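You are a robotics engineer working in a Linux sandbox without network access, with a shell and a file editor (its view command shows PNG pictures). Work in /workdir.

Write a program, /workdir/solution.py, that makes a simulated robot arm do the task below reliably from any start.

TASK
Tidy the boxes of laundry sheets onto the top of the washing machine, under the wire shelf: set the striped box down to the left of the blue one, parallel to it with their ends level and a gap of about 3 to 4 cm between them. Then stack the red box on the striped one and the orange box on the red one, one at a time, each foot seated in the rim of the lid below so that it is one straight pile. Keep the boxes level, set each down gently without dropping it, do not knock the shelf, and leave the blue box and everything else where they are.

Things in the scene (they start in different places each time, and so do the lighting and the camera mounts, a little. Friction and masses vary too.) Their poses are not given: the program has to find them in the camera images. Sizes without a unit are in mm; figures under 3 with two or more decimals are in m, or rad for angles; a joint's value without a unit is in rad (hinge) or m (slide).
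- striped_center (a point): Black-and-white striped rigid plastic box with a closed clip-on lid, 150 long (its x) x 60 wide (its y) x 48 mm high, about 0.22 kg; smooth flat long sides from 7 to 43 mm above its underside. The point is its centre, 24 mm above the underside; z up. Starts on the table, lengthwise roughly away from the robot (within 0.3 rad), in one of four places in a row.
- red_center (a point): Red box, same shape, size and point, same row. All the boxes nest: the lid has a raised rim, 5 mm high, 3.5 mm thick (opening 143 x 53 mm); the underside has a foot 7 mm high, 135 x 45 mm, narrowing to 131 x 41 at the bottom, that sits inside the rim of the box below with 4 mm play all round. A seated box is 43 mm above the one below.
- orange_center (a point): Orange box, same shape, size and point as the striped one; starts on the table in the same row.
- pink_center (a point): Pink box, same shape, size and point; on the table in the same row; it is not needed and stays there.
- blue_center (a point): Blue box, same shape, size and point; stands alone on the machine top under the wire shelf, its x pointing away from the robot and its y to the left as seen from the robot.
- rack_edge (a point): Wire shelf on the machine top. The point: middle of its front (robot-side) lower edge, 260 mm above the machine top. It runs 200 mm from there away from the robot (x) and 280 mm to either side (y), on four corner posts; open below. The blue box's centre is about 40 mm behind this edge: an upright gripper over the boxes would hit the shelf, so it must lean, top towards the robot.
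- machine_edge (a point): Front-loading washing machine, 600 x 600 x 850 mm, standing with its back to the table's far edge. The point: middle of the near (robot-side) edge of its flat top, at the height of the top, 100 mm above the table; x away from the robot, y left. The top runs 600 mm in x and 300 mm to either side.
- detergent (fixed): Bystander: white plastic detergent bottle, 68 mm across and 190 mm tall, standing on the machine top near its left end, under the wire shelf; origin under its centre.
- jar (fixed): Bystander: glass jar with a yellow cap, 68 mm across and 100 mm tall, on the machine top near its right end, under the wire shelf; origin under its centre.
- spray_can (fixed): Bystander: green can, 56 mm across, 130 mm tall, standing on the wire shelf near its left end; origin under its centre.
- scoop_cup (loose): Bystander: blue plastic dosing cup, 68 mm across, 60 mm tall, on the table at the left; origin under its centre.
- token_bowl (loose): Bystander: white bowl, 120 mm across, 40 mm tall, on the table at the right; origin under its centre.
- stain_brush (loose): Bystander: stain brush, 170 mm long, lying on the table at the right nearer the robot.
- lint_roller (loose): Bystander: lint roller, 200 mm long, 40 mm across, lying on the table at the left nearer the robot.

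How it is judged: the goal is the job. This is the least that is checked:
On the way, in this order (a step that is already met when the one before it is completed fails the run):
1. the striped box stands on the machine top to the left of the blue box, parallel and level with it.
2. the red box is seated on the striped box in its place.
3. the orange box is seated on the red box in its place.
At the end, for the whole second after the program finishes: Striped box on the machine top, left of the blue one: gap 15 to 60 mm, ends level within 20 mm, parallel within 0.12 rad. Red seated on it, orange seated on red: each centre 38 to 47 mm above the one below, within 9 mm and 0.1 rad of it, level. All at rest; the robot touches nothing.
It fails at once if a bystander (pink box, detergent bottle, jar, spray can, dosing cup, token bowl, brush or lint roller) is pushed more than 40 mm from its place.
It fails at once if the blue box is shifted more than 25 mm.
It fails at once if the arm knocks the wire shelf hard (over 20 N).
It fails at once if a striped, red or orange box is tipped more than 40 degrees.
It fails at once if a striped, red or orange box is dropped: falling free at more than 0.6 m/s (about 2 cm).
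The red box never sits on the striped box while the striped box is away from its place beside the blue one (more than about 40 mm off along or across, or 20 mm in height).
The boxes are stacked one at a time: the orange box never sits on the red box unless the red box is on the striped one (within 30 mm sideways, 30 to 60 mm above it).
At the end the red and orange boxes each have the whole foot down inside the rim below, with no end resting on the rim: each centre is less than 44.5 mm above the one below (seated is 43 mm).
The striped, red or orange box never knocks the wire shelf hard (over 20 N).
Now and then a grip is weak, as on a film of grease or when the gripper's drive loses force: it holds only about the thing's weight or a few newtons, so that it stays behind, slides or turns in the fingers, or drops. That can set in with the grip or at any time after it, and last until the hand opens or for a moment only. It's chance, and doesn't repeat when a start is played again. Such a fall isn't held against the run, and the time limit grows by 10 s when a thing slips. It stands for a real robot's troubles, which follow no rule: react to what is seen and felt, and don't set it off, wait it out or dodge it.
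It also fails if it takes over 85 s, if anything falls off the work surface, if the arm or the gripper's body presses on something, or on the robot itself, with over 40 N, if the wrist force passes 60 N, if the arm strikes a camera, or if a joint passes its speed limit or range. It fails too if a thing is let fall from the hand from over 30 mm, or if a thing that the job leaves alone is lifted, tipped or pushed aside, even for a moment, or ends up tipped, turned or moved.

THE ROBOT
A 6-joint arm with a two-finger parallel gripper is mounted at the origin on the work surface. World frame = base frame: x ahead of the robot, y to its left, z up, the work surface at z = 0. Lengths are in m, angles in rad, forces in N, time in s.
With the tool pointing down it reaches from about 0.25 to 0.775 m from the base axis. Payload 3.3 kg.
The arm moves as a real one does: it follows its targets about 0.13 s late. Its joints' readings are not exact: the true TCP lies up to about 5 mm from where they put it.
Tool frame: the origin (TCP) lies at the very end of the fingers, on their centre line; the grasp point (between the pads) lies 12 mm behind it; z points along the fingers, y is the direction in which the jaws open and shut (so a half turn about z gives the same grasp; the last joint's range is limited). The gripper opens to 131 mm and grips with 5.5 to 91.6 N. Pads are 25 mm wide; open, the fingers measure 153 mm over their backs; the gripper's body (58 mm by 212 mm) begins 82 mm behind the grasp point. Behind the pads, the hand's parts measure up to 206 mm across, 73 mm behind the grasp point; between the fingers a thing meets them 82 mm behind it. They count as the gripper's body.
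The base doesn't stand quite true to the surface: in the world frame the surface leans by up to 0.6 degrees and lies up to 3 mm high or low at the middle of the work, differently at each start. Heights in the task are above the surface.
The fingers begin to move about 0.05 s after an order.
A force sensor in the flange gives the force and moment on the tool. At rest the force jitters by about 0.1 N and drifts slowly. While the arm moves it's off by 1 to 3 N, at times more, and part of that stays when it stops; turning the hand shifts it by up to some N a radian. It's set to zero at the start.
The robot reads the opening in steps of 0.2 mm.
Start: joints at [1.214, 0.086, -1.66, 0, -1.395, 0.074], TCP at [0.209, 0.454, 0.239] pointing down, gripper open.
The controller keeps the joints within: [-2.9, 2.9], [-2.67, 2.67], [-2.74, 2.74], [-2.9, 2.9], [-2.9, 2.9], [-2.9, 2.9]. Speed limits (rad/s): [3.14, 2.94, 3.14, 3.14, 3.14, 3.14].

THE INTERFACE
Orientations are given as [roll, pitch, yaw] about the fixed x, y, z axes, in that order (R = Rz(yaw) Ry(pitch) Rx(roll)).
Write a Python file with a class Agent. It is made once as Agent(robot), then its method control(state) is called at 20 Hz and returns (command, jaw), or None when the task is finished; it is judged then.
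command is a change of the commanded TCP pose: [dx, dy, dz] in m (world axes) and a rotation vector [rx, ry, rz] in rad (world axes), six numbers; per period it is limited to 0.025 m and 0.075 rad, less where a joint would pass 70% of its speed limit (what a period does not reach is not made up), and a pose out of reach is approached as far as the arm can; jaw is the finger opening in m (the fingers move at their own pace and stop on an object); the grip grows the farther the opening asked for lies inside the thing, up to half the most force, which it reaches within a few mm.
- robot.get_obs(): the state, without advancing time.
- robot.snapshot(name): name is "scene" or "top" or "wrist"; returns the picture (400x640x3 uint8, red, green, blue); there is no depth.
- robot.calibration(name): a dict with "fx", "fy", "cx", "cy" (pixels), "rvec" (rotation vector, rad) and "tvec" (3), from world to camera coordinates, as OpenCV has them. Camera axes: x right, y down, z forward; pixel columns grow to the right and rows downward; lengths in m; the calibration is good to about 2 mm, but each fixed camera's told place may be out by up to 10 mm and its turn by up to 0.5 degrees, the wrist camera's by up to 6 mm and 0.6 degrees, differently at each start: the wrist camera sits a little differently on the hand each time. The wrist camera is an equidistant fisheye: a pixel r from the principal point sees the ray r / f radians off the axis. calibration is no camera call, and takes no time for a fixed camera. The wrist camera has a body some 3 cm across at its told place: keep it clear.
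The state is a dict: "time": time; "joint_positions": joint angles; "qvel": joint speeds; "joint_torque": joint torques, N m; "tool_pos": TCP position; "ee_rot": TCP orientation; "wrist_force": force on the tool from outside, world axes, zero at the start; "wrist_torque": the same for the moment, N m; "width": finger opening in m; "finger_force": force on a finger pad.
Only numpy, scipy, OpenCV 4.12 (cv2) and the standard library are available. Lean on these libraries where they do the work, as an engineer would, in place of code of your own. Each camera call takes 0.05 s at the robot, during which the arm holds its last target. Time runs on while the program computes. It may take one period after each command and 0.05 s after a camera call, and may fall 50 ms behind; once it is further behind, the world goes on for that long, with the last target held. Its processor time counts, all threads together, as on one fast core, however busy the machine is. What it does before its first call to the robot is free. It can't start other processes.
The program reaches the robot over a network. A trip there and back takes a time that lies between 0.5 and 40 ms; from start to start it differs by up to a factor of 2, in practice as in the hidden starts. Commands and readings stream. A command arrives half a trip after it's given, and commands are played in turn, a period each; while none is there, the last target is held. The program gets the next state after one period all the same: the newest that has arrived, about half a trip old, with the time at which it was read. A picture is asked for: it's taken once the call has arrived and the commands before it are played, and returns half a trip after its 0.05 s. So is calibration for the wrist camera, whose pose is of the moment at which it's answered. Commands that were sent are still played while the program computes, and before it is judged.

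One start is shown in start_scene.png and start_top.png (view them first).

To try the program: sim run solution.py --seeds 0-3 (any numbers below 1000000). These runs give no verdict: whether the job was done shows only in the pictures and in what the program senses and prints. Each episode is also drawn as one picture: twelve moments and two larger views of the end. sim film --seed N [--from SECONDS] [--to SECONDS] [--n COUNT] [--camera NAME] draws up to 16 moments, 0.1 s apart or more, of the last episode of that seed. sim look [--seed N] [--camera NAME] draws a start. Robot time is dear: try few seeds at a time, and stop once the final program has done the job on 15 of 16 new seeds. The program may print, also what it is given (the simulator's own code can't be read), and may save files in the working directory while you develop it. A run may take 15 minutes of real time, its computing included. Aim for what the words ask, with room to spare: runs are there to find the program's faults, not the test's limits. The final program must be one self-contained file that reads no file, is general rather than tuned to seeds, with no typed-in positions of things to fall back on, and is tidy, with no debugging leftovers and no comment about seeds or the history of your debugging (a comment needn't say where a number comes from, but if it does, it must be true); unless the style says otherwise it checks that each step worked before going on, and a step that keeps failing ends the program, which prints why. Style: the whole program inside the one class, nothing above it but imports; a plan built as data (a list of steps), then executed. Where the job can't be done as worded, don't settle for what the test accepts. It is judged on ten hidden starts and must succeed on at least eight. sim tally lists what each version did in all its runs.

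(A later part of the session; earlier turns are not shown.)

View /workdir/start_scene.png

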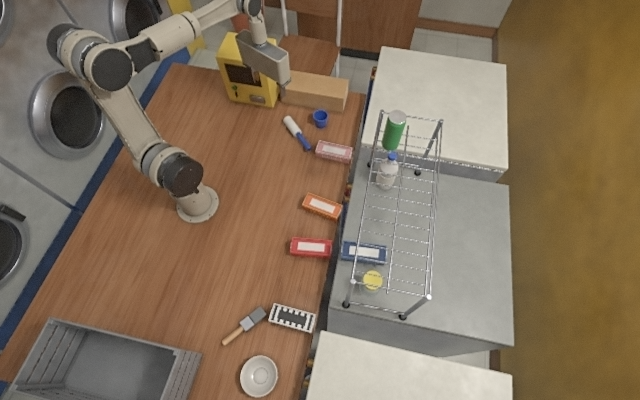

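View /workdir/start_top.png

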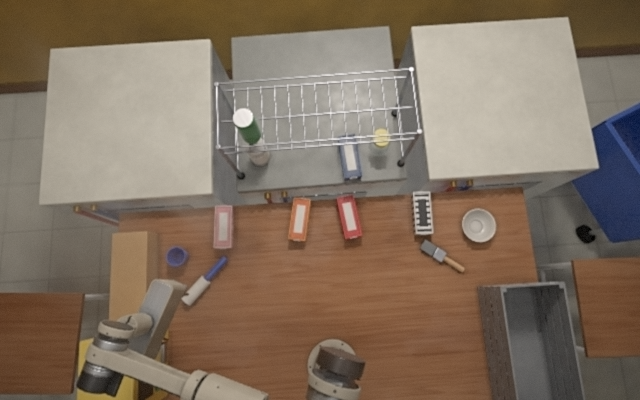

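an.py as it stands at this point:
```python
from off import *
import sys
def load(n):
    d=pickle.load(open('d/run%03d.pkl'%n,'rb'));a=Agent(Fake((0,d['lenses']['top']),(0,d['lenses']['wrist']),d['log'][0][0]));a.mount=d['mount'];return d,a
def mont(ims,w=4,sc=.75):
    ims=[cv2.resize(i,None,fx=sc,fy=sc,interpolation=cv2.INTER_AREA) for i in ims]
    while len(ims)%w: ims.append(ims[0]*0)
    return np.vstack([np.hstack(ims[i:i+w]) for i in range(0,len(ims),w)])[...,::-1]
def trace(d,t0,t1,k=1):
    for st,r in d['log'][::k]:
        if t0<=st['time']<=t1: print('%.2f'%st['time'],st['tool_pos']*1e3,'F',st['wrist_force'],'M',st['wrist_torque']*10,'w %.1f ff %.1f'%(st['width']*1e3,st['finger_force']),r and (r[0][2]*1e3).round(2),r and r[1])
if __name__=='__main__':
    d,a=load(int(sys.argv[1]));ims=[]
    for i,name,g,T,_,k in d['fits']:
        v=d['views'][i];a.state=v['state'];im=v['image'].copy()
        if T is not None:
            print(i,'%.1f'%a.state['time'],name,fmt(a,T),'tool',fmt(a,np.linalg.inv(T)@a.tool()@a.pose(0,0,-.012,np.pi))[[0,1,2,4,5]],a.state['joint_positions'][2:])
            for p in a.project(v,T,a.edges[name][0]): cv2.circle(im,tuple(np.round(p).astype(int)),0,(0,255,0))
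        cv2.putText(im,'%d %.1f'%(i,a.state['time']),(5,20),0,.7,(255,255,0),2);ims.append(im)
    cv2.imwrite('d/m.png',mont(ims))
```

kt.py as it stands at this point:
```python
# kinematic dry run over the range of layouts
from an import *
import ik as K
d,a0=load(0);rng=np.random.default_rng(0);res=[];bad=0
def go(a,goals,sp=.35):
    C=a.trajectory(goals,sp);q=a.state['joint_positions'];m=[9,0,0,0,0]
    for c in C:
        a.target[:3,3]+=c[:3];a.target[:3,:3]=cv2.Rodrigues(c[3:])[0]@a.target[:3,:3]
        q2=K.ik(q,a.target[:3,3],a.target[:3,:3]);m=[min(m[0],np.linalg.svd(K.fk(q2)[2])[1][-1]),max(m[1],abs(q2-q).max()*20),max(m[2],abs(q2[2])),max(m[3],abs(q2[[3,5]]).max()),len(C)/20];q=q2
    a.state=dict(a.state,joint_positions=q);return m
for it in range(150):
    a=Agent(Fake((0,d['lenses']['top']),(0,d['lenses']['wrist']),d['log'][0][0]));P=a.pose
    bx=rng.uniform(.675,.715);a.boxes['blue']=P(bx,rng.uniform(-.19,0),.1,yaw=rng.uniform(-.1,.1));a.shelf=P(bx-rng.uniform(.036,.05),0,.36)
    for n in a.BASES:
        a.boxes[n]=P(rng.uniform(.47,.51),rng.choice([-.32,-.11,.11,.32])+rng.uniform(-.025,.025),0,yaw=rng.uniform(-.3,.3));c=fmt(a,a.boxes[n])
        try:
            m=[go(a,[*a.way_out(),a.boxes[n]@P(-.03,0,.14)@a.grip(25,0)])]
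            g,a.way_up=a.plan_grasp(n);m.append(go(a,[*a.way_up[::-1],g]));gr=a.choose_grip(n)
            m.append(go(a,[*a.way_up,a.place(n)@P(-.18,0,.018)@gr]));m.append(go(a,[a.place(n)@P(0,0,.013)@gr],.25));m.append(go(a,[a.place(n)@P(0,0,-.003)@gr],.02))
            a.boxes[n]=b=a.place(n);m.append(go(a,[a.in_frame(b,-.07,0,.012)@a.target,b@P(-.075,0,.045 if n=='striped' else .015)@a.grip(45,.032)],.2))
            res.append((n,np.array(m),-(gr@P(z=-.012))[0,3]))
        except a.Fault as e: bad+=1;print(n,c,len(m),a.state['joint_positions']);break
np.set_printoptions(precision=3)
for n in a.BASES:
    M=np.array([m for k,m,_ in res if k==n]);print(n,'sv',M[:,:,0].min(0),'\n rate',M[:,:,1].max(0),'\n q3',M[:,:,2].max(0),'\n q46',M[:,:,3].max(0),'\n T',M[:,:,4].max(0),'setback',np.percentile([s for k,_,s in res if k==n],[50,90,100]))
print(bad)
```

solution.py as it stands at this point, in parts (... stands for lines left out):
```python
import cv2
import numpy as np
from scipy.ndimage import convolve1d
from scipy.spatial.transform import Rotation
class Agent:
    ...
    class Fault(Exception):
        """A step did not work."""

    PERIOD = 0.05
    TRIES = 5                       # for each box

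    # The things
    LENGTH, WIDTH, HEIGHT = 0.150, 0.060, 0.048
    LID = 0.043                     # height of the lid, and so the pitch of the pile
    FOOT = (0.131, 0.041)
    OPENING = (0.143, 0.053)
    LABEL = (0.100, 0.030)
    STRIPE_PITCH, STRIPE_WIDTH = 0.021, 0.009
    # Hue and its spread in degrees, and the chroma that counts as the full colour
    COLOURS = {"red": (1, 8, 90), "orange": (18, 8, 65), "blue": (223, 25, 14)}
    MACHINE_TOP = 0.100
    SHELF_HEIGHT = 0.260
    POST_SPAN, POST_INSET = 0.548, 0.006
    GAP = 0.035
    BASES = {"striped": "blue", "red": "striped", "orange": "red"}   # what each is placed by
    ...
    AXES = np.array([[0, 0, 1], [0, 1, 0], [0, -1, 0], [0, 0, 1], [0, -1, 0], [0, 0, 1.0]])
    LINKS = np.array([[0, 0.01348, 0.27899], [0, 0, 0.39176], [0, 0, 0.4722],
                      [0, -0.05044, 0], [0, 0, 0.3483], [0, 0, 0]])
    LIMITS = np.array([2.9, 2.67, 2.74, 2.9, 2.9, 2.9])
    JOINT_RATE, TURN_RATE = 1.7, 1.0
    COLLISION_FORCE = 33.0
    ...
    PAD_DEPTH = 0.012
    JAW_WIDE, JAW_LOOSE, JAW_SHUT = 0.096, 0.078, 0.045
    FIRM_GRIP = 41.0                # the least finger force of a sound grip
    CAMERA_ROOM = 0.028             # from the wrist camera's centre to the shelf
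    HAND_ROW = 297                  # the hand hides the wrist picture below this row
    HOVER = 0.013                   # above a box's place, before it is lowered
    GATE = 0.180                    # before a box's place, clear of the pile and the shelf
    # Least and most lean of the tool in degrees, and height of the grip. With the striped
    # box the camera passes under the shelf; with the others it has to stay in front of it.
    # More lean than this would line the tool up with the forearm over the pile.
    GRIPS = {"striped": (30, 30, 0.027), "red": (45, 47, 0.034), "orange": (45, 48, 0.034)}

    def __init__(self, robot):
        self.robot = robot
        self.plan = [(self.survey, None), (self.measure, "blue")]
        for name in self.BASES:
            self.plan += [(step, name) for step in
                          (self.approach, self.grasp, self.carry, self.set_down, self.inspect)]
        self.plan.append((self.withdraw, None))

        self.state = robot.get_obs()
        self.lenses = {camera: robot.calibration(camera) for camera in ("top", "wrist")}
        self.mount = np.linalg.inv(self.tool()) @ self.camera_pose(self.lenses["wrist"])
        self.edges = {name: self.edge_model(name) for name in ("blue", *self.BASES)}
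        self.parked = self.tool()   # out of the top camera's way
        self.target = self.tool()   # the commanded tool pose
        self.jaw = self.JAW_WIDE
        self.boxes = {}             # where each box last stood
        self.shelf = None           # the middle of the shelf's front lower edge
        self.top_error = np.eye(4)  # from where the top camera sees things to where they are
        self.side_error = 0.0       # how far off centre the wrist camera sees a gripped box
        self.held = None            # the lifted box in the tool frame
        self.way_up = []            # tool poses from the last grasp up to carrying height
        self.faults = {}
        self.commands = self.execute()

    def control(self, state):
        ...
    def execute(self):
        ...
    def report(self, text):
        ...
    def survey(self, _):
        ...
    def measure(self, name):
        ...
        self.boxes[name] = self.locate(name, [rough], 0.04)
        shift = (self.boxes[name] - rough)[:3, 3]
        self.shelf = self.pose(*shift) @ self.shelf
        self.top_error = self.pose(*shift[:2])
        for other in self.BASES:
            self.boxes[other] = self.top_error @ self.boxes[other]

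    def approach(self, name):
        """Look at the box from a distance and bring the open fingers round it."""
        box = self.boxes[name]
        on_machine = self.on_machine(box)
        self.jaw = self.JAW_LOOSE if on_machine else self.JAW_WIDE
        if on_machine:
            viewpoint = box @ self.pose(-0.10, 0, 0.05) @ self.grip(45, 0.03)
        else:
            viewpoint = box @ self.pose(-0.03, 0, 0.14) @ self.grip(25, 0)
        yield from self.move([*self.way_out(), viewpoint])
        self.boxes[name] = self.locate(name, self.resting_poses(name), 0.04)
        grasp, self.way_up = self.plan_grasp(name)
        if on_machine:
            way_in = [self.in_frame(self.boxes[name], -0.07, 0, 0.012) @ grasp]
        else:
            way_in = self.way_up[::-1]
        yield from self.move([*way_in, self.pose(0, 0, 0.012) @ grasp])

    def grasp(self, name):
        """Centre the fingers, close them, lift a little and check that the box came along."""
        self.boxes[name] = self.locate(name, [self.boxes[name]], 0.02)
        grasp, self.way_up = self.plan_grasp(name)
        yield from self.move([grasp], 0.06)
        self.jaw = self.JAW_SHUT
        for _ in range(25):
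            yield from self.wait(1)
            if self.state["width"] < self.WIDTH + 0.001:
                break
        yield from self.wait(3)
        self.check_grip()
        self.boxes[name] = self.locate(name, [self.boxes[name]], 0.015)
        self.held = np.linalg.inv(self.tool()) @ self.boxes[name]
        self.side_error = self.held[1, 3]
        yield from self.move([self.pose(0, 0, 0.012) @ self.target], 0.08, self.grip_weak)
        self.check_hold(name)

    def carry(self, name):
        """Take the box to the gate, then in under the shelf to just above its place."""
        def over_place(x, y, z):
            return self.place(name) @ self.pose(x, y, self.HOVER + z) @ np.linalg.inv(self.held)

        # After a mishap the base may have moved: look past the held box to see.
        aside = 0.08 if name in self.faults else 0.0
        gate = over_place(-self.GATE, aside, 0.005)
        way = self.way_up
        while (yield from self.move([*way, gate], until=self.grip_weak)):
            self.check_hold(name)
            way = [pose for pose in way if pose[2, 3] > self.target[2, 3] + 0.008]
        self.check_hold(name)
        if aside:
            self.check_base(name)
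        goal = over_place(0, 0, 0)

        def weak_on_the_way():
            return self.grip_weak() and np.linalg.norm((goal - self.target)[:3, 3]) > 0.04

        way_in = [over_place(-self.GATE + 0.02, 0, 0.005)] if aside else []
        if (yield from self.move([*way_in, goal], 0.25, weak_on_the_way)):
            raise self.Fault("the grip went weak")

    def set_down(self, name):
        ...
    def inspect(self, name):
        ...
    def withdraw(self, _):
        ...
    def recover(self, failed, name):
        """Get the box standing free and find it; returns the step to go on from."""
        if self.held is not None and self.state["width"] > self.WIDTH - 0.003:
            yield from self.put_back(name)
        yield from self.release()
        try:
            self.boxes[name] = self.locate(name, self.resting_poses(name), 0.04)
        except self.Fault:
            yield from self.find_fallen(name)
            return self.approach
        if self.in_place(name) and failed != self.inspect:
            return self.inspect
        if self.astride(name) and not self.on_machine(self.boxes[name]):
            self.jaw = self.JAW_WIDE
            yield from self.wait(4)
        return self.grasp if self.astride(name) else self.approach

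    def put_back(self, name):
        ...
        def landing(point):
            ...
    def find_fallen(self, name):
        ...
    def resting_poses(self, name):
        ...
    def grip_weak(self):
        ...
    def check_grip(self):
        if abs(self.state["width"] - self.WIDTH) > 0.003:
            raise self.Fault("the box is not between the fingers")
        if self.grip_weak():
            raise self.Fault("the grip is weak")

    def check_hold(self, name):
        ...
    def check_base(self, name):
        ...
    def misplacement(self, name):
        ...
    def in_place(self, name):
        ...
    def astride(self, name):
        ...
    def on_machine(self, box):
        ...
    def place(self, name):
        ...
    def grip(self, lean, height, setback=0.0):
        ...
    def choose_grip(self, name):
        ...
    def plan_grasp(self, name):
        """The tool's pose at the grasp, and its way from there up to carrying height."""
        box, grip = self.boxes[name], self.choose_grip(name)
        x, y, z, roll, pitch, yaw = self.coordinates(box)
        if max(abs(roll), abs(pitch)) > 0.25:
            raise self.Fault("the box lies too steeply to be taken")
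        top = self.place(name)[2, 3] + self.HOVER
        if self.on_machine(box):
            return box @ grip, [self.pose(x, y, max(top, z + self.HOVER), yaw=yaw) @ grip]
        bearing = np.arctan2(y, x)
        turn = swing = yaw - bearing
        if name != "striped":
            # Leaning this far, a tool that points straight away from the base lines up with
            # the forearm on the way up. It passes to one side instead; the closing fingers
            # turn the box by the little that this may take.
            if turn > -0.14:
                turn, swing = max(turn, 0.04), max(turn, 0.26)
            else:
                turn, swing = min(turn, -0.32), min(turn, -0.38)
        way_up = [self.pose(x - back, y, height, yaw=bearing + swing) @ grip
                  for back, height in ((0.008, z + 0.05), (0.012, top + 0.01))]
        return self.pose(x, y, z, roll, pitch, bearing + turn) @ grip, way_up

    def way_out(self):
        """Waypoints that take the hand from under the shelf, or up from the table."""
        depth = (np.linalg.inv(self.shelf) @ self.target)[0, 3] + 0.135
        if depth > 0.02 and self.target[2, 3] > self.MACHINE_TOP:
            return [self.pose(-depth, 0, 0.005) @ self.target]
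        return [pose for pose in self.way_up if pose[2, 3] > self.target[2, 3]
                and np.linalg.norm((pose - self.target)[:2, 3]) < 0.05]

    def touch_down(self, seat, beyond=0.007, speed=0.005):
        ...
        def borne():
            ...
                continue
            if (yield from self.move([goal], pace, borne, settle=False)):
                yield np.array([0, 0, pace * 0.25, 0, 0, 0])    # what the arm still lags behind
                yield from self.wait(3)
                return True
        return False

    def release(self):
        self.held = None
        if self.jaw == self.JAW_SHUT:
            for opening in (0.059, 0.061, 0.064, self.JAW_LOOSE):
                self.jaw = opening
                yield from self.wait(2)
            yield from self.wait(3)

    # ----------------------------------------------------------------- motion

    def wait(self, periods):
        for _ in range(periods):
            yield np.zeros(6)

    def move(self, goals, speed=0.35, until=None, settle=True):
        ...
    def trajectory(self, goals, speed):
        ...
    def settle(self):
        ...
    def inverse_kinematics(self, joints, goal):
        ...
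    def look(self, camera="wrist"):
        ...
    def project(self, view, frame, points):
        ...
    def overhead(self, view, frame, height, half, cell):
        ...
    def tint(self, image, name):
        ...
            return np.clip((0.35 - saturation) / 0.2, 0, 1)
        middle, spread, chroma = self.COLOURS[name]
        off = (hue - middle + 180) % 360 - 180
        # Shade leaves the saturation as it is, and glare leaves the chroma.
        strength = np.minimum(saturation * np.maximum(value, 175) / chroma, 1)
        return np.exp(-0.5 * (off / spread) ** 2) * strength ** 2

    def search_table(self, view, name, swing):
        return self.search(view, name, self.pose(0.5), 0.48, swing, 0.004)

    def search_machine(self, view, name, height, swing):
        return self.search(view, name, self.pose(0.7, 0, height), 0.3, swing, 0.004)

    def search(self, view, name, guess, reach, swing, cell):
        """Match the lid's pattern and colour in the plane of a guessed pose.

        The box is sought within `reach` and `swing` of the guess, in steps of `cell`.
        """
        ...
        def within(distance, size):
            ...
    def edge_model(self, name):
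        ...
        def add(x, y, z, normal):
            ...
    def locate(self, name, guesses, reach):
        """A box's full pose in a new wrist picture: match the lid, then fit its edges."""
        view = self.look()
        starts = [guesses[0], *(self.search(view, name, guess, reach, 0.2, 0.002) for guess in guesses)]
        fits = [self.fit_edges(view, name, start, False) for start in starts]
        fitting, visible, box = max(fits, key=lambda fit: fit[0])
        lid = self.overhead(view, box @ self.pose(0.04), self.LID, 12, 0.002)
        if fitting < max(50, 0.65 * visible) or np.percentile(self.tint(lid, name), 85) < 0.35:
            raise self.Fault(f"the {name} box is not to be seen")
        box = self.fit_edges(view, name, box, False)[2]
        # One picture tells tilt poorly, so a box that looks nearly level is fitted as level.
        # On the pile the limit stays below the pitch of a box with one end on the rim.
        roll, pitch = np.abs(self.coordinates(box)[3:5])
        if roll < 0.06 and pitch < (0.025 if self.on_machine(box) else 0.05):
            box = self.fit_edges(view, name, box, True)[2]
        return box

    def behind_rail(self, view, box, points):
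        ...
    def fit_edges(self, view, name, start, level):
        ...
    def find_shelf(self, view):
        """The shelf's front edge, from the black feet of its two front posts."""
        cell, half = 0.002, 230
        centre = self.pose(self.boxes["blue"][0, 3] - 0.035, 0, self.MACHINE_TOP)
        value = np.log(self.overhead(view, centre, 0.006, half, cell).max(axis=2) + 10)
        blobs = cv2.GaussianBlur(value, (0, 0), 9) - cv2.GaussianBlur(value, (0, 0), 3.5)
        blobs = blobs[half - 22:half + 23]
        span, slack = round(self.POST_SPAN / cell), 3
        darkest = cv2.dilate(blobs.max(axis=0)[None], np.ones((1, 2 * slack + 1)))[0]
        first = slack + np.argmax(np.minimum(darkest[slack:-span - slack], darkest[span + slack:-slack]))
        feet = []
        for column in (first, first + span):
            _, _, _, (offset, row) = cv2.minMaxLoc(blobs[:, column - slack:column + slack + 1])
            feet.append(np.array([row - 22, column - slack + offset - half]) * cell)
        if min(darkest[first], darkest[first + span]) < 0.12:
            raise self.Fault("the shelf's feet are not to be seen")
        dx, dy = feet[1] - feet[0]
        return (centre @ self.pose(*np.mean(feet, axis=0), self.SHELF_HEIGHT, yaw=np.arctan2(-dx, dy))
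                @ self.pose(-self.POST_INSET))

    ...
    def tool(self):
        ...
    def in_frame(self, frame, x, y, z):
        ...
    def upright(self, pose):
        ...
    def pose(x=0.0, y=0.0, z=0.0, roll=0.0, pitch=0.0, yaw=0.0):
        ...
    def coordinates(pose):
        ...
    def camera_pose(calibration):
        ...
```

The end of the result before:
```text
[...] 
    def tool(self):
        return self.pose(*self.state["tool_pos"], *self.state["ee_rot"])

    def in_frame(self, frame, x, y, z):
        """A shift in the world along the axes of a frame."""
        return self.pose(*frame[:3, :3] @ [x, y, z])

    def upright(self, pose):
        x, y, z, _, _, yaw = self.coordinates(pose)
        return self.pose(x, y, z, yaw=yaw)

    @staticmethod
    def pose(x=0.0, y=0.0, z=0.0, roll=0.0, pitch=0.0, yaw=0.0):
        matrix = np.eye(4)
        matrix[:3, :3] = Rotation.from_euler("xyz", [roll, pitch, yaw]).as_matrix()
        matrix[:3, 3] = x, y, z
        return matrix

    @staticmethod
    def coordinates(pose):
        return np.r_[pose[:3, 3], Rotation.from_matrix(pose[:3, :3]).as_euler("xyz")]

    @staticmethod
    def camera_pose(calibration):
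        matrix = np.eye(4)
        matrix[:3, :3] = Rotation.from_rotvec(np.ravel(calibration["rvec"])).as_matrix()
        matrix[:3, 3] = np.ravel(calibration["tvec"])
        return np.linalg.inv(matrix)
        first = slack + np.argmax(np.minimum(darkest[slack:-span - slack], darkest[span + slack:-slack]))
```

```bash
cd /workdir; cat > bot.py <<'E'
from an import *
import sys
for n in range(int(sys.argv[1]),len(glob.glob('d/run*.pkl'))):
    d,a=load(n);F=[f for f in d['fits'] if f[1]=='striped' and f[3] is not None and f[3][0,3]>.62 and np.linalg.norm((f[3]-d['views'][f[0]]['pose'])[:3,3])>.26]
    if not F: continue
    S=d['shelf'];T=F[0][3];rays=[]
    for i in [F[0][0]]+[f[0] for f in d['fits'] if f[1]=='red' and f[3] is not None and f[3][0,3]>.62][-1:]:
        v=d['views'][i];f=a.overhead(v,S@a.pose(.06,.21),-.26+.182,50,.002);m=(a.tint(f,'blue')>.6)&(f[...,2]-f[...,0]>20)
        k,l,st,c=cv2.connectedComponentsWithStats(m.astype(np.uint8))
        if k>1: j=1+st[1:,4].argmax();rays.append((c[j][::-1]-50)*.002+[.06,.21])
    if not rays: continue
    b=rays[0];p=(np.linalg.inv(T)@S@[*b,0,1])[:2]
    print(n,'bottle in shelf',np.array(rays).ravel()*1e3,'pile in shelf',(np.linalg.inv(S)@T)[:2,3]*1e3,'bottle in pile',p*1e3,'clear30 %.0f'%(1e3*(np.hypot(max(p[0]+.016,0),max(p[1]-.106,0))-.034)))
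E
python3 bot.py 0
```

```text
0 bottle in shelf [ 93.23 208.84  89.19 206.63] pile in shelf [52.31 56.41] bottle in pile [ 28.96 156.06] clear30 33
1 bottle in shelf [ 63.09 214.37  63.22 215.14] pile in shelf [40.67 61.5 ] bottle in pile [ 30.49 151.8 ] clear30 31
2 bottle in shelf [ 67.04 227.53  65.65 228.9 ] pile in shelf [ 42.3  -49.59] bottle in pile [ 30.19 276.18] clear30 142
3 bottle in shelf [ 65.97 223.31  64.51 221.66] pile in shelf [ 37.1  -45.73] bottle in pile [ 37.03 267.68] clear30 136
4 bottle in shelf [ 80.07 229.99  77.95 228.01] pile in shelf [48.67 26.68] bottle in pile [ 19.53 204.96] clear30 71
6 bottle in shelf [ 80.25 240.34  77.02 238.3 ] pile in shelf [38.46 66.84] bottle in pile [ 36.49 175.43] clear30 53
7 bottle in shelf [ 67.54 226.14  66.67 225.53] pile in shelf [34.66 34.58] bottle in pile [ 48.31 188.66] clear30 71
8 bottle in shelf [ 79.92 227.77  78.6  227.15] pile in shelf [43.63 60.88] bottle in pile [ 34.92 167.63] clear30 46
9 bottle in shelf [ 69.62 210.88  70.11 216.61] pile in shelf [ 56.59 -33.68] bottle in pile [ -8.87 244.33] clear30 105
10 bottle in shelf [ 61.15 220.23  61.13 220.37] pile in shelf [41.58 66.7 ] bottle in pile [ 27.75 152.2 ] clear30 30
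11 bottle in shelf [ 83.24 224.47  82.62 224.02] pile in shelf [51.61 14.96] bottle in pile [ 16.97 211.54] clear30 77
12 bottle in shelf [ 80.92 224.48  78.14 221.66] pile in shelf [51.16 -7.95] bottle in pile [ 27.66 233.71] clear30 101
13 bottle in shelf [ 71.67 201.65  66.86 200.58] pile in shelf [ 41.06 -47.15] bottle in pile [ 45.31 246.31] clear30 119
14 bottle in shelf [ 83.24 224.39] pile in shelf [51.7  14.66] bottle in pile [ 16.42 211.82] clear30 77
15 bottle in shelf [ 64.26 221.32  64.71 218.24] pile in shelf [43.99 66.84] bottle in pile [ 28.09 153.24] clear30 31
```

```bash
cd /workdir; python3 - <<'E'
s=open('solution.py').read()
def rep(a,b):
    global s
    assert s.count(a)==1,a
    s=s.replace(a,b)
rep('''        first = slack + np.argmax(np.minimum(darkest[slack:-span - slack], darkest[span + slack:-slack]))
''','''        pairs = np.minimum(darkest[slack:-span - slack], darkest[span + slack:-slack])
        if pairs.max() < 0.12:
            raise self.Fault("the shelf's feet are not to be seen")
        first = slack + pairs.argmax()
''')
rep('''        if min(darkest[first], darkest[first + span]) < 0.12:
            raise self.Fault("the shelf's feet are not to be seen")
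''','')
rep('''    LENGTH, WIDTH, HEIGHT''','''    LENGTH, WIDTH, HEIGHT''')
rep('''    def search_table(self, view, name, swing):
''','''    def search_table(self, view, name, swing):
        """Search the part of the table that the arm can reach."""
''')
rep('''    def search_machine(self, view, name, height, swing):
''','''    def search_machine(self, view, name, height, swing):
        """Search the near part of the machine top."""
''')
rep("Search the part of the table that the arm can reach.","Search the table in front of the robot.")
rep('''        # One picture tells''','''        # One picture tells''')
open('solution.py','w').write(s)
E
sim run solution.py --seeds 100-107 | grep -v printed
```

```text
seed 100: ran (51.03 s, 0.76 s of it while the program computed)
  peaks (forces smoothed over 0.04 s; joint_speed as a share of its limit): {'wrist_N': 13.02, 'joint_speed': 0.55}
     17.5 s  striped is in place to [ 1.5 -0.6 -1.6] mm, [0.1 0.2 0.1] deg
     31.5 s  red is in place to [0.3 0.2 0.6] mm, [0.  0.3 0.1] deg
     36.7 s  grasp orange: the grip is weak
     48.9 s  orange is in place to [-0.4  0.2 -0.5] mm, [-0.   0.2 -0.2] deg
     49.7 s  done: the pile stands beside the blue box
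seed 101: ran (49.82 s, 0.61 s of it while the program computed)
  peaks (forces smoothed over 0.04 s; joint_speed as a share of its limit): {'wrist_N': 7.94, 'joint_speed': 0.55}
     17.1 s  striped is in place to [ 0.5 -0.1 -1.6] mm, [-0.1 -0.1 -0.1] deg
     33.5 s  red is in place to [0.2 0.9 0.2] mm, [ 0.  -0.1  0. ] deg
     47.7 s  orange is in place to [ 0.4  0.6 -0.3] mm, [-0.  -0.2  0. ] deg
     48.5 s  done: the pile stands beside the blue box
seed 102: ran (60.48 s, 1.02 s of it while the program computed)
  peaks (forces smoothed over 0.04 s; joint_speed as a share of its limit): {'wrist_N': 5.16, 'joint_speed': 0.55}
     16.0 s  striped is in place to [ 1.9 -0.4  1.3] mm, [ 0.1 -0.1 -0. ] deg
     29.3 s  red is in place to [0.9 0.3 0. ] mm, [-0.   0.1 -0.1] deg
     45.6 s  inspect orange: the box is out of place by [ 0.6 -0.1 -0.1] mm, [-0.1  0.   4.7] deg
     58.2 s  orange is in place to [-0.2  0.3 -0.1] mm, [-0.   0.1 -0. ] deg
     59.2 s  done: the pile stands beside the blue box
seed 103: ran (48.84 s, 0.69 s of it while the program computed)
  peaks (forces smoothed over 0.04 s; joint_speed as a share of its limit): {'wrist_N': 5.19, 'joint_speed': 0.55}
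     17.1 s  striped is in place to [ 1.1 -0.  -0.6] mm, [0.1 0.1 0.2] deg
     32.3 s  red is in place to [0.9 0.1 0.3] mm, [-0.1  0.2 -0.1] deg
     46.7 s  orange is in place to [0.1 0.2 0.4] mm, [ 0.  -0.  -0.1] deg
     47.5 s  done: the pile stands beside the blue box
seed 104: ran (55.33 s, 0.8 s of it while the program computed)
  peaks (forces smoothed over 0.04 s; joint_speed as a share of its limit): {'wrist_N': 8.89, 'joint_speed': 0.55}
     16.5 s  striped is in place to [ 1.3 -1.  -0.4] mm, [ 0.   0.1 -0.1] deg
     23.1 s  grasp red: the box is not between the fingers
     36.9 s  red is in place to [0.5 0.4 0.3] mm, [0.  0.1 0. ] deg
     52.9 s  orange is in place to [ 0.1  0.4 -0.6] mm, [-0.   0.2  0.2] deg
     54.0 s  done: the pile stands beside the blue box
seed 105: ran (57.36 s, 0.46 s of it while the program computed)
  peaks (forces smoothed over 0.04 s; joint_speed as a share of its limit): {'wrist_N': 8.12, 'joint_speed': 0.55}
     17.0 s  striped is in place to [ 0.6  0.2 -0.2] mm, [-0.   0.2 -0.1] deg
     31.4 s  red is in place to [0.3 1.1 0.7] mm, [-0.1  0.4  0. ] deg
     37.2 s  grasp orange: the box is not between the fingers
     40.0 s  grasp orange: the box is not between the fingers
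     42.7 s  grasp orange: the box is not between the fingers
     54.9 s  orange is in place to [ 0.8  1.4 -0. ] mm, [-0.1  0.3  0.2] deg
     56.0 s  done: the pile stands beside the blue box
seed 106: ran (49.9 s, 0.79 s of it while the program computed)
  peaks (forces smoothed over 0.04 s; joint_speed as a share of its limit): {'wrist_N': 4.76, 'joint_speed': 0.55}
     16.8 s  striped is in place to [-0.   0.4  1. ] mm, [ 0.2 -0.   0.1] deg
     31.8 s  red is in place to [ 0.4  0.2 -0.2] mm, [ 0.1 -0.1  0. ] deg
     47.5 s  orange is in place to [ 0.2  0.2 -0.3] mm, [ 0. -0. -0.] deg
     48.6 s  done: the pile stands beside the blue box
seed 107: ran (55.12 s, 0.72 s of it while the program computed)
  peaks (forces smoothed over 0.04 s; joint_speed as a share of its limit): {'wrist_N': 7.53, 'joint_speed': 0.55}
     16.5 s  striped is in place to [1.1 0.  0.6] mm, [-0.   0.2  0. ] deg
     32.5 s  red is in place to [-0.   1.1  0.1] mm, [0.  0.  0.4] deg
     38.6 s  grasp orange: the box is not between the fingers
     41.3 s  grasp orange: the box is not between the fingers
     52.7 s  orange is in place to [-0.3  1.6 -0.3] mm, [-0.   0.1  0.1] deg
     53.8 s  done: the pile stands beside the blue box
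seed 100 drawn, picture: /workdir/pics/film_34_100.png
seed 101 drawn, picture: /workdir/pics/film_34_101.png
seed 102 drawn, picture: /workdir/pics/film_34_102.png
seed 103 drawn, picture: /workdir/pics/film_34_103.png
seed 104 drawn, picture: /workdir/pics/film_34_104.png
seed 105 drawn, picture: /workdir/pics/film_34_105.png
seed 106 drawn, picture: /workdir/pics/film_34_106.png
seed 107 drawn, picture: /workdir/pics/film_34_107.png
8 run
```

```bash
cd /workdir; cat solution.py wrap.txt > dev.py; sim run dev.py --seeds 102,105 | grep -v -e printed -e drawn; for n in 16 17; do python3 an.py $n | tail -n +14; cp d/m.png d/m$n.png; python3 -c "
from an import *
d,a=load($n);L=d['log']
for i in range(1,len(L)-30):
    if L[i][1][1]==.045 and L[i-1][1][1]!=.045: print(round(L[i][0]['time'],1),[(round(s['width']*1e3,1),round(s['finger_force'])) for s,_ in L[i+5:i+32:2]])
"; done
```

```text
seed 102: ran (48.01 s, 0.66 s of it while the program computed)
  peaks (forces smoothed over 0.04 s; joint_speed as a share of its limit): {'wrist_N': 5.19, 'joint_speed': 0.55}
     15.8 s  striped is in place to [ 1.7 -0.4  1.5] mm, [ 0.1 -0.  -0. ] deg
     29.2 s  red is in place to [0.7 0.4 0. ] mm, [ 0.   0.1 -0. ] deg
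     45.6 s  orange is in place to [ 0.7 -0.6 -0.4] mm, [ 0.   0.  -0.3] deg
     46.7 s  done: the pile stands beside the blue box
    d/run016.pkl
seed 105: ran (53.31 s, 0.57 s of it while the program computed)
  peaks (forces smoothed over 0.04 s; joint_speed as a share of its limit): {'wrist_N': 6.19, 'joint_speed': 0.55}
     17.2 s  striped is in place to [ 0.7  0.2 -0.1] mm, [-0.1  0.3  0.1] deg
     31.7 s  red is in place to [0.2 1.  0.6] mm, [-0.1  0.4 -0. ] deg
     37.8 s  grasp orange: the box is not between the fingers
     39.7 s  grasp orange: the grip is weak
     50.9 s  orange is in place to [0.4 1.  0.3] mm, [-0.   0.1  0. ] deg
     52.0 s  done: the pile stands beside the blue box
    d/run017.pkl
2 run
14 31.0 orange [494.47 113.7   -5.68   0.02  -0.02   9.58] tool [-25.14   0.49 146.09 -25.04  -0.44] [-2.27 -0.14 -0.65  0.3 ]
15 33.7 orange [496.8  114.99  -4.07  -0.     0.09   9.56] tool [ -1.89  -1.26  45.36 -45.23   5.76] [-2.45  2.07 -0.18 -2.23]
16 36.0 orange [496.96 115.09  -3.64  -0.     0.07  10.06] tool [ -0.12  -0.8   33.67 -44.99   5.29] [-2.45  2.21 -0.21 -2.39]
17 36.9 orange [496.83 115.08   8.35  -0.01   0.08  10.04] tool [ -0.14  -0.8   33.76 -45.03   5.19] [-2.44  2.03 -0.17 -2.19]
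18 39.3 orange [505.17 -41.36 198.95   0.     0.08   3.64] tool [ -0.21  -0.82  33.73 -45.14   5.24] [-2.31  0.45 -0.55 -0.62]
19 45.6 orange [685.5  -32.03 179.99   0.01   0.04   3.23] tool [-76.34  -0.46  47.15 -45.02   0.22] [-2.13  0.2  -0.37 -0.26]
6.8 [(61.1, 0), (59.9, 46), (59.9, 46), (59.9, 46), (59.9, 46), (59.9, 46), (59.9, 46), (59.9, 46), (59.9, 46), (59.9, 46), (59.9, 46), (59.9, 46), (59.9, 46), (59.9, 46)]
20.2 [(61.1, 0), (59.9, 46), (59.9, 46), (59.9, 46), (59.9, 46), (59.9, 46), (59.9, 46), (59.9, 46), (59.9, 46), (59.9, 46), (59.9, 46), (59.9, 46), (59.9, 46), (59.9, 46)]
34.5 [(62.3, 44), (62.3, 43), (62.3, 43), (62.3, 43), (62.3, 43), (62.3, 43), (62.3, 43), (62.3, 43), (62.3, 43), (62.3, 43), (62.3, 43), (62.3, 43), (62.3, 43), (62.3, 43)]
14 33.5 orange [492.04 116.04   3.18   0.02   0.05   4.94] tool [-24.01   8.5  137.32 -25.12  -0.38] [-2.27 -0.24 -0.67  0.51]
15 35.8 orange [492.13 114.95   3.53  -0.08   0.13   4.9 ] tool [  1.32   6.21  46.77 -47.2  -10.13] [-2.59 -2.2  -0.41  2.57]
16 38.5 orange [492.45 115.9    3.45  -0.09   0.12   4.05] tool [  1.05   3.7   35.16 -47.13  -9.31] [-2.58 -2.27 -0.43  2.64]
17 38.8 orange [492.42 115.9    3.45  -0.09   0.13   4.05] tool [  1.07   3.69  35.15 -47.15  -9.31] [-2.58 -2.27 -0.43  2.64]
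18 40.4 orange [492.25 116.05   3.42  -0.03   0.08  -4.61] tool [  0.67   5.04  34.76 -47.05  -0.37] [-2.58 -2.27 -0.43  2.64]
19 40.7 orange [492.   116.08   3.79  -0.09   0.15  -4.67] tool [  0.8    5.06  34.33 -47.1   -0.38] [-2.58 -2.27 -0.43  2.64]
20 41.6 orange [492.22 116.38   3.43  -0.04   0.13  -4.59] tool [  0.01   4.89  34.39 -46.99  -0.37] [-2.58 -2.27 -0.43  2.64]
21 42.3 orange [492.33 116.43  16.49  -0.04   0.15  -4.6 ] tool [  0.04   4.87  34.26 -47.1   -0.42] [-2.59 -2.19 -0.41  2.56]
22 44.4 orange [510.9   99.99 206.57  -0.07   0.15   3.02] tool [  0.12   4.79  34.09 -47.16  -0.4 ] [-2.42 -0.68 -0.46  0.9 ]
23 44.5 red [696.47  28.99 144.75  -0.13   0.16   3.2 ] tool [-181.3    85.78   95.68  -47.18   -0.67] [-2.42 -0.68 -0.46  0.9 ]
24 50.9 orange [695.54  30.2  188.44  -0.01   0.11   3.04] tool [-75.65   4.    46.22 -45.1   -0.02] [-2.14 -0.18 -0.35  0.24]
7.4 [(61.1, 0), (59.9, 46), (59.9, 46), (59.9, 46), (59.9, 46), (59.9, 46), (59.9, 46), (59.9, 46), (59.9, 46), (59.9, 46), (59.9, 46), (59.9, 46), (59.9, 46), (59.9, 46)]
21.7 [(61.1, 0), (59.9, 46), (59.9, 46), (59.9, 46), (59.9, 46), (59.9, 46), (59.9, 46), (59.9, 46), (59.9, 46), (59.9, 46), (59.9, 46), (59.9, 46), (59.9, 46), (59.9, 46)]
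36.4 [(64.8, 41), (64.6, 41), (64.6, 41), (64.6, 41), (64.6, 41), (64.6, 41), (64.6, 41), (64.6, 41), (64.6, 41), (64.6, 41), (64.6, 41), (64.6, 41), (64.6, 41), (64.6, 41)]
39.2 [(64.0, 42), (63.8, 42), (59.9, 12), (59.9, 9), (59.9, 46), (60.5, 0), (62.6, 0), (67.6, 0), (76.6, 0), (78.0, 0), (90.0, 0), (95.7, 0), (95.9, 0), (95.9, 0)]
41.1 [(61.1, 0), (59.9, 46), (59.9, 46), (59.9, 46), (59.9, 46), (59.9, 46), (59.9, 46), (59.9, 46), (59.9, 46), (59.9, 46), (59.9, 46), (59.9, 46), (59.9, 46), (59.9, 46)]
```

```bash
cd /workdir; python3 - <<'E'
s=open('solution.py').read()
def rep(a,b):
    global s
    assert s.count(a)==1,a
    s=s.replace(a,b)
rep('''            self.plan += [(step, name) for step in
                          (self.approach, self.grasp, self.carry, self.set_down, self.inspect)]''','''            self.plan += [(step, name) for step in (self.approach, self.swivel, self.reach, self.grasp,
                                                    self.carry, self.set_down, self.inspect)]''')
rep('''"orange": (45, 48, 0.034)}
''','''"orange": (45, 48, 0.034)}
    # At the larger leans the wrist is singular on the way up from a box that points straight
    # away from the base. These are turns from that direction: the range in which the box
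    # cannot be taken, and the least at which the hand passes the singularity on either side.
    BLIND_TURNS = (-0.31, 0.03)
    PASSING_TURNS = (-0.38, 0.26)
''')
i,j=s.index("    def approach("),s.index("    def carry(")
s=s[:i]+'''    def approach(self, name):
        """Go to the box and look at it from a distance."""
        box = self.boxes[name]
        if self.on_machine(box):
            viewpoint = box @ self.pose(-0.10, 0, 0.05) @ self.grip(45, 0.03)
        else:
            viewpoint = box @ self.pose(-0.03, 0, 0.14) @ self.grip(25, 0)
        self.jaw = self.JAW_LOOSE if self.on_machine(box) else self.JAW_WIDE
        yield from self.move([*self.way_out(), viewpoint])
        self.boxes[name] = self.locate(name, self.resting_poses(name), 0.04)

    def swivel(self, name):
        """Turn the box where it stands, if the leaning hand cannot take it as it is."""
        if not self.needs_swivel(name):
            return
        grip, up = self.grip(28, 0.03), self.pose(z=0.004)
        yield from self.move([self.pose(z=0.012) @ self.boxes[name] @ grip])
        self.boxes[name] = box = self.locate(name, [self.boxes[name]], 0.02)
        yield from self.move([box @ grip], 0.06)
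        yield from self.close()
        turned = self.pose(*box[:3, 3], yaw=self.passing_yaw(box))
        yield from self.move([up @ box @ grip, up @ turned @ grip], 0.03)
        yield from self.move([turned @ grip], 0.02)
        self.boxes[name] = turned
        yield from self.release(self.JAW_WIDE)
        self.boxes[name] = self.locate(name, [turned], 0.02)
        if self.needs_swivel(name):
            raise self.Fault("the box did not turn")

    def reach(self, name):
        """Bring the open fingers round the box."""
        box = self.boxes[name]
        grasp, self.way_up = self.plan_grasp(name)
        if self.astride(name):
            way_in = []
        elif self.on_machine(box):
            way_in = [self.in_frame(box, -0.07, 0, 0.012) @ grasp]
        else:
            way_in = self.way_up[::-1]
        yield from self.move([*way_in, self.pose(z=0.012) @ grasp])

    def grasp(self, name):
        """Centre the fingers, close them, lift a little and check that the box came along."""
        self.boxes[name] = self.locate(name, [self.boxes[name]], 0.02)
        grasp, self.way_up = self.plan_grasp(name)
        yield from self.move([grasp], 0.06)
        yield from self.close()
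        self.boxes[name] = self.locate(name, [self.boxes[name]], 0.015)
        self.held = np.linalg.inv(self.tool()) @ self.boxes[name]
        self.side_error = self.held[1, 3]
        yield from self.move([self.pose(z=0.012) @ self.target], 0.08, self.grip_weak)
        self.check_hold(name)

'''+s[j:]
i,j=s.index("        bearing = np.arctan2(y, x)\n"),s.index("    def way_out(")
s=s[:i]+'''        if name != "striped":
            yaw = self.passing_yaw(box)
        return box @ grip, [self.pose(x - back, y, height, yaw=yaw) @ grip
                            for back, height in ((0.008, z + 0.05), (0.012, top + 0.01))]

    def turn_from_base(self, box):
        return self.coordinates(box)[5] - np.arctan2(box[1, 3], box[0, 3])

    def needs_swivel(self, name):
        box = self.boxes[name]
        return (name != "striped" and not self.on_machine(box)
                and self.BLIND_TURNS[0] < self.turn_from_base(box) < self.BLIND_TURNS[1])

    def passing_yaw(self, box):
        """The yaw nearest to a box's own at which the leaning hand can lift it."""
        turn, (right, left) = self.turn_from_base(box), self.PASSING_TURNS
        passing = max(turn, left) if turn > (right + left) / 2 else min(turn, right)
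        return self.coordinates(box)[5] + passing - turn

'''+s[j:]
i,j=s.index("    def release("),s.index("    # ----------------------------------------------------------------- motion")
s=s[:i]+'''    def close(self):
        self.jaw = self.JAW_SHUT
        for _ in range(15):
            yield from self.wait(1)
            if self.state["width"] < self.WIDTH + 0.001:
                break
        yield from self.wait(3)
        self.check_grip()

    def release(self, width=JAW_LOOSE):
        """Ease the grip off, then open."""
        self.held = None
        if self.jaw == self.JAW_SHUT:
            for opening in (0.059, 0.061, 0.064, width):
                self.jaw = opening
                yield from self.wait(2)
            yield from self.wait(3)

'''+s[j:]
rep('''        if abs(self.state["width"] - self.WIDTH) > 0.003:
            raise self.Fault("the box is not between the fingers")''','''        if abs(self.state["width"] - self.WIDTH) > 0.0012:
            raise self.Fault("the box is not square between the fingers")''')
rep('''        if self.astride(name) and not self.on_machine(self.boxes[name]):
            self.jaw = self.JAW_WIDE
            yield from self.wait(4)
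        return self.grasp if self.astride(name) else self.approach
''','''        if not self.astride(name) or self.needs_swivel(name):
            return self.approach
        if not self.on_machine(self.boxes[name]):
            self.jaw = self.JAW_WIDE
            yield from self.wait(4)
        return self.grasp
''')
rep('''        return [pose for pose in self.way_up if pose[2, 3] > self.target[2, 3]
                and np.linalg.norm((pose - self.target)[:2, 3]) < 0.05]''','''        way = [pose for pose in self.way_up if pose[2, 3] > self.target[2, 3]
               and np.linalg.norm((pose - self.target)[:2, 3]) < 0.05]
        if not way and self.target[2, 3] < 0.07:
            return [self.pose(z=0.06) @ self.target]
        return way''')
rep('''        grip, up = self.grip(28, 0.03), self.pose(z=0.004)
''','''        self.way_up = []
        grip, up = self.grip(28, 0.03), self.pose(z=0.004)
''')
open('solution.py','w').write(s)
k=open('kt.py').read()
k=k.replace("            g,a.way_up=a.plan_grasp(n);m.append(go(a,[*a.way_up[::-1],g]))","""            sw=a.needs_swivel(n)
            if sw:
                b=a.boxes[n];g=a.grip(28,.03);m1=go(a,[b@g]);t=P(*b[:3,3],yaw=a.passing_yaw(b));m2=go(a,[t@g]);a.boxes[n]=t;SW.append(m1+m2)
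            g,a.way_up=a.plan_grasp(n);m.append(go(a,[*([] if sw else a.way_up[::-1]),g]))""").replace("res=[];","res=[];SW=[];")+"print(len(SW),np.min(SW,0),np.max(SW,0))\n"
open('kt.py','w').write(k)
E
python3 kt.py; cat solution.py wrap.txt > dev.py; sim run dev.py --seeds 102,105 | grep -v -e printed
```

```text
striped sv [0.139 0.046 0.046 0.123 0.16  0.049] 
 rate [1.323 1.388 1.726 0.702 0.043 1.719] 
 q3 [2.347 2.476 2.476 2.308 1.856 2.293] 
 q46 [1.497 1.803 1.802 0.78  0.555 1.293] 
 T [2.85 0.9  2.15 1.15 1.25 1.2 ] setback [-0.  0.  0.]
red sv [0.049 0.045 0.045 0.042 0.029 0.029] 
 rate [1.754 1.775 1.777 0.825 0.29  1.055] 
 q3 [2.529 2.665 2.676 2.554 2.166 2.295] 
 q46 [1.528 2.652 2.651 1.368 1.426 1.429] 
 T [2.5  2.1  2.85 1.15 1.25 0.95] setback [0.002 0.011 0.019]
orange sv [0.058 0.037 0.037 0.064 0.055 0.055] 
 rate [1.745 1.775 1.779 0.826 0.137 0.853] 
 q3 [2.511 2.638 2.662 2.492 2.118 2.237] 
 q46 [1.497 2.708 2.706 1.208 1.186 1.195] 
 T [2.45 2.2  2.8  1.15 1.25 0.9 ] setback [-0.     0.008  0.016]
0
63 [0.068 1.072 2.122 0.161 0.55  0.068 0.767 2.122 0.611 0.3  ] [0.104 1.47  2.438 1.19  0.55  0.105 1.733 2.44  1.328 1.1  ]
seed 102: ran (50.4 s, 0.68 s of it while the program computed)
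  peaks (forces smoothed over 0.04 s; joint_speed as a share of its limit): {'wrist_N': 6.31, 'joint_speed': 0.56}
     15.8 s  striped is in place to [ 1.8 -0.4  1.4] mm, [ 0.1 -0.1 -0. ] deg
     29.3 s  red is in place to [ 0.9  0.4 -0.2] mm, [ 0.   0.2 -0.1] deg
     48.2 s  orange is in place to [ 0.2  0.  -0.2] mm, [ 0.   0.1 -0.1] deg
     49.1 s  done: the pile stands beside the blue box
    d/run018.pkl
seed 105: ran (52.38 s, 0.62 s of it while the program computed)
  peaks (forces smoothed over 0.04 s; joint_speed as a share of its limit): {'wrist_N': 5.78, 'joint_speed': 0.55}
     17.3 s  striped is in place to [ 0.7  0.2 -0.2] mm, [-0.1  0.3 -0.1] deg
     31.9 s  red is in place to [0.3 1.1 0.5] mm, [-0.1  0.4  0. ] deg
     50.0 s  orange is in place to [0.4 1.2 0.1] mm, [-0.1  0.2  0.1] deg
     51.1 s  done: the pile stands beside the blue box
    d/run019.pkl
seed 102 drawn, picture: /workdir/pics/film_38_102.png
seed 105 drawn, picture: /workdir/pics/film_38_105.png
2 run
```

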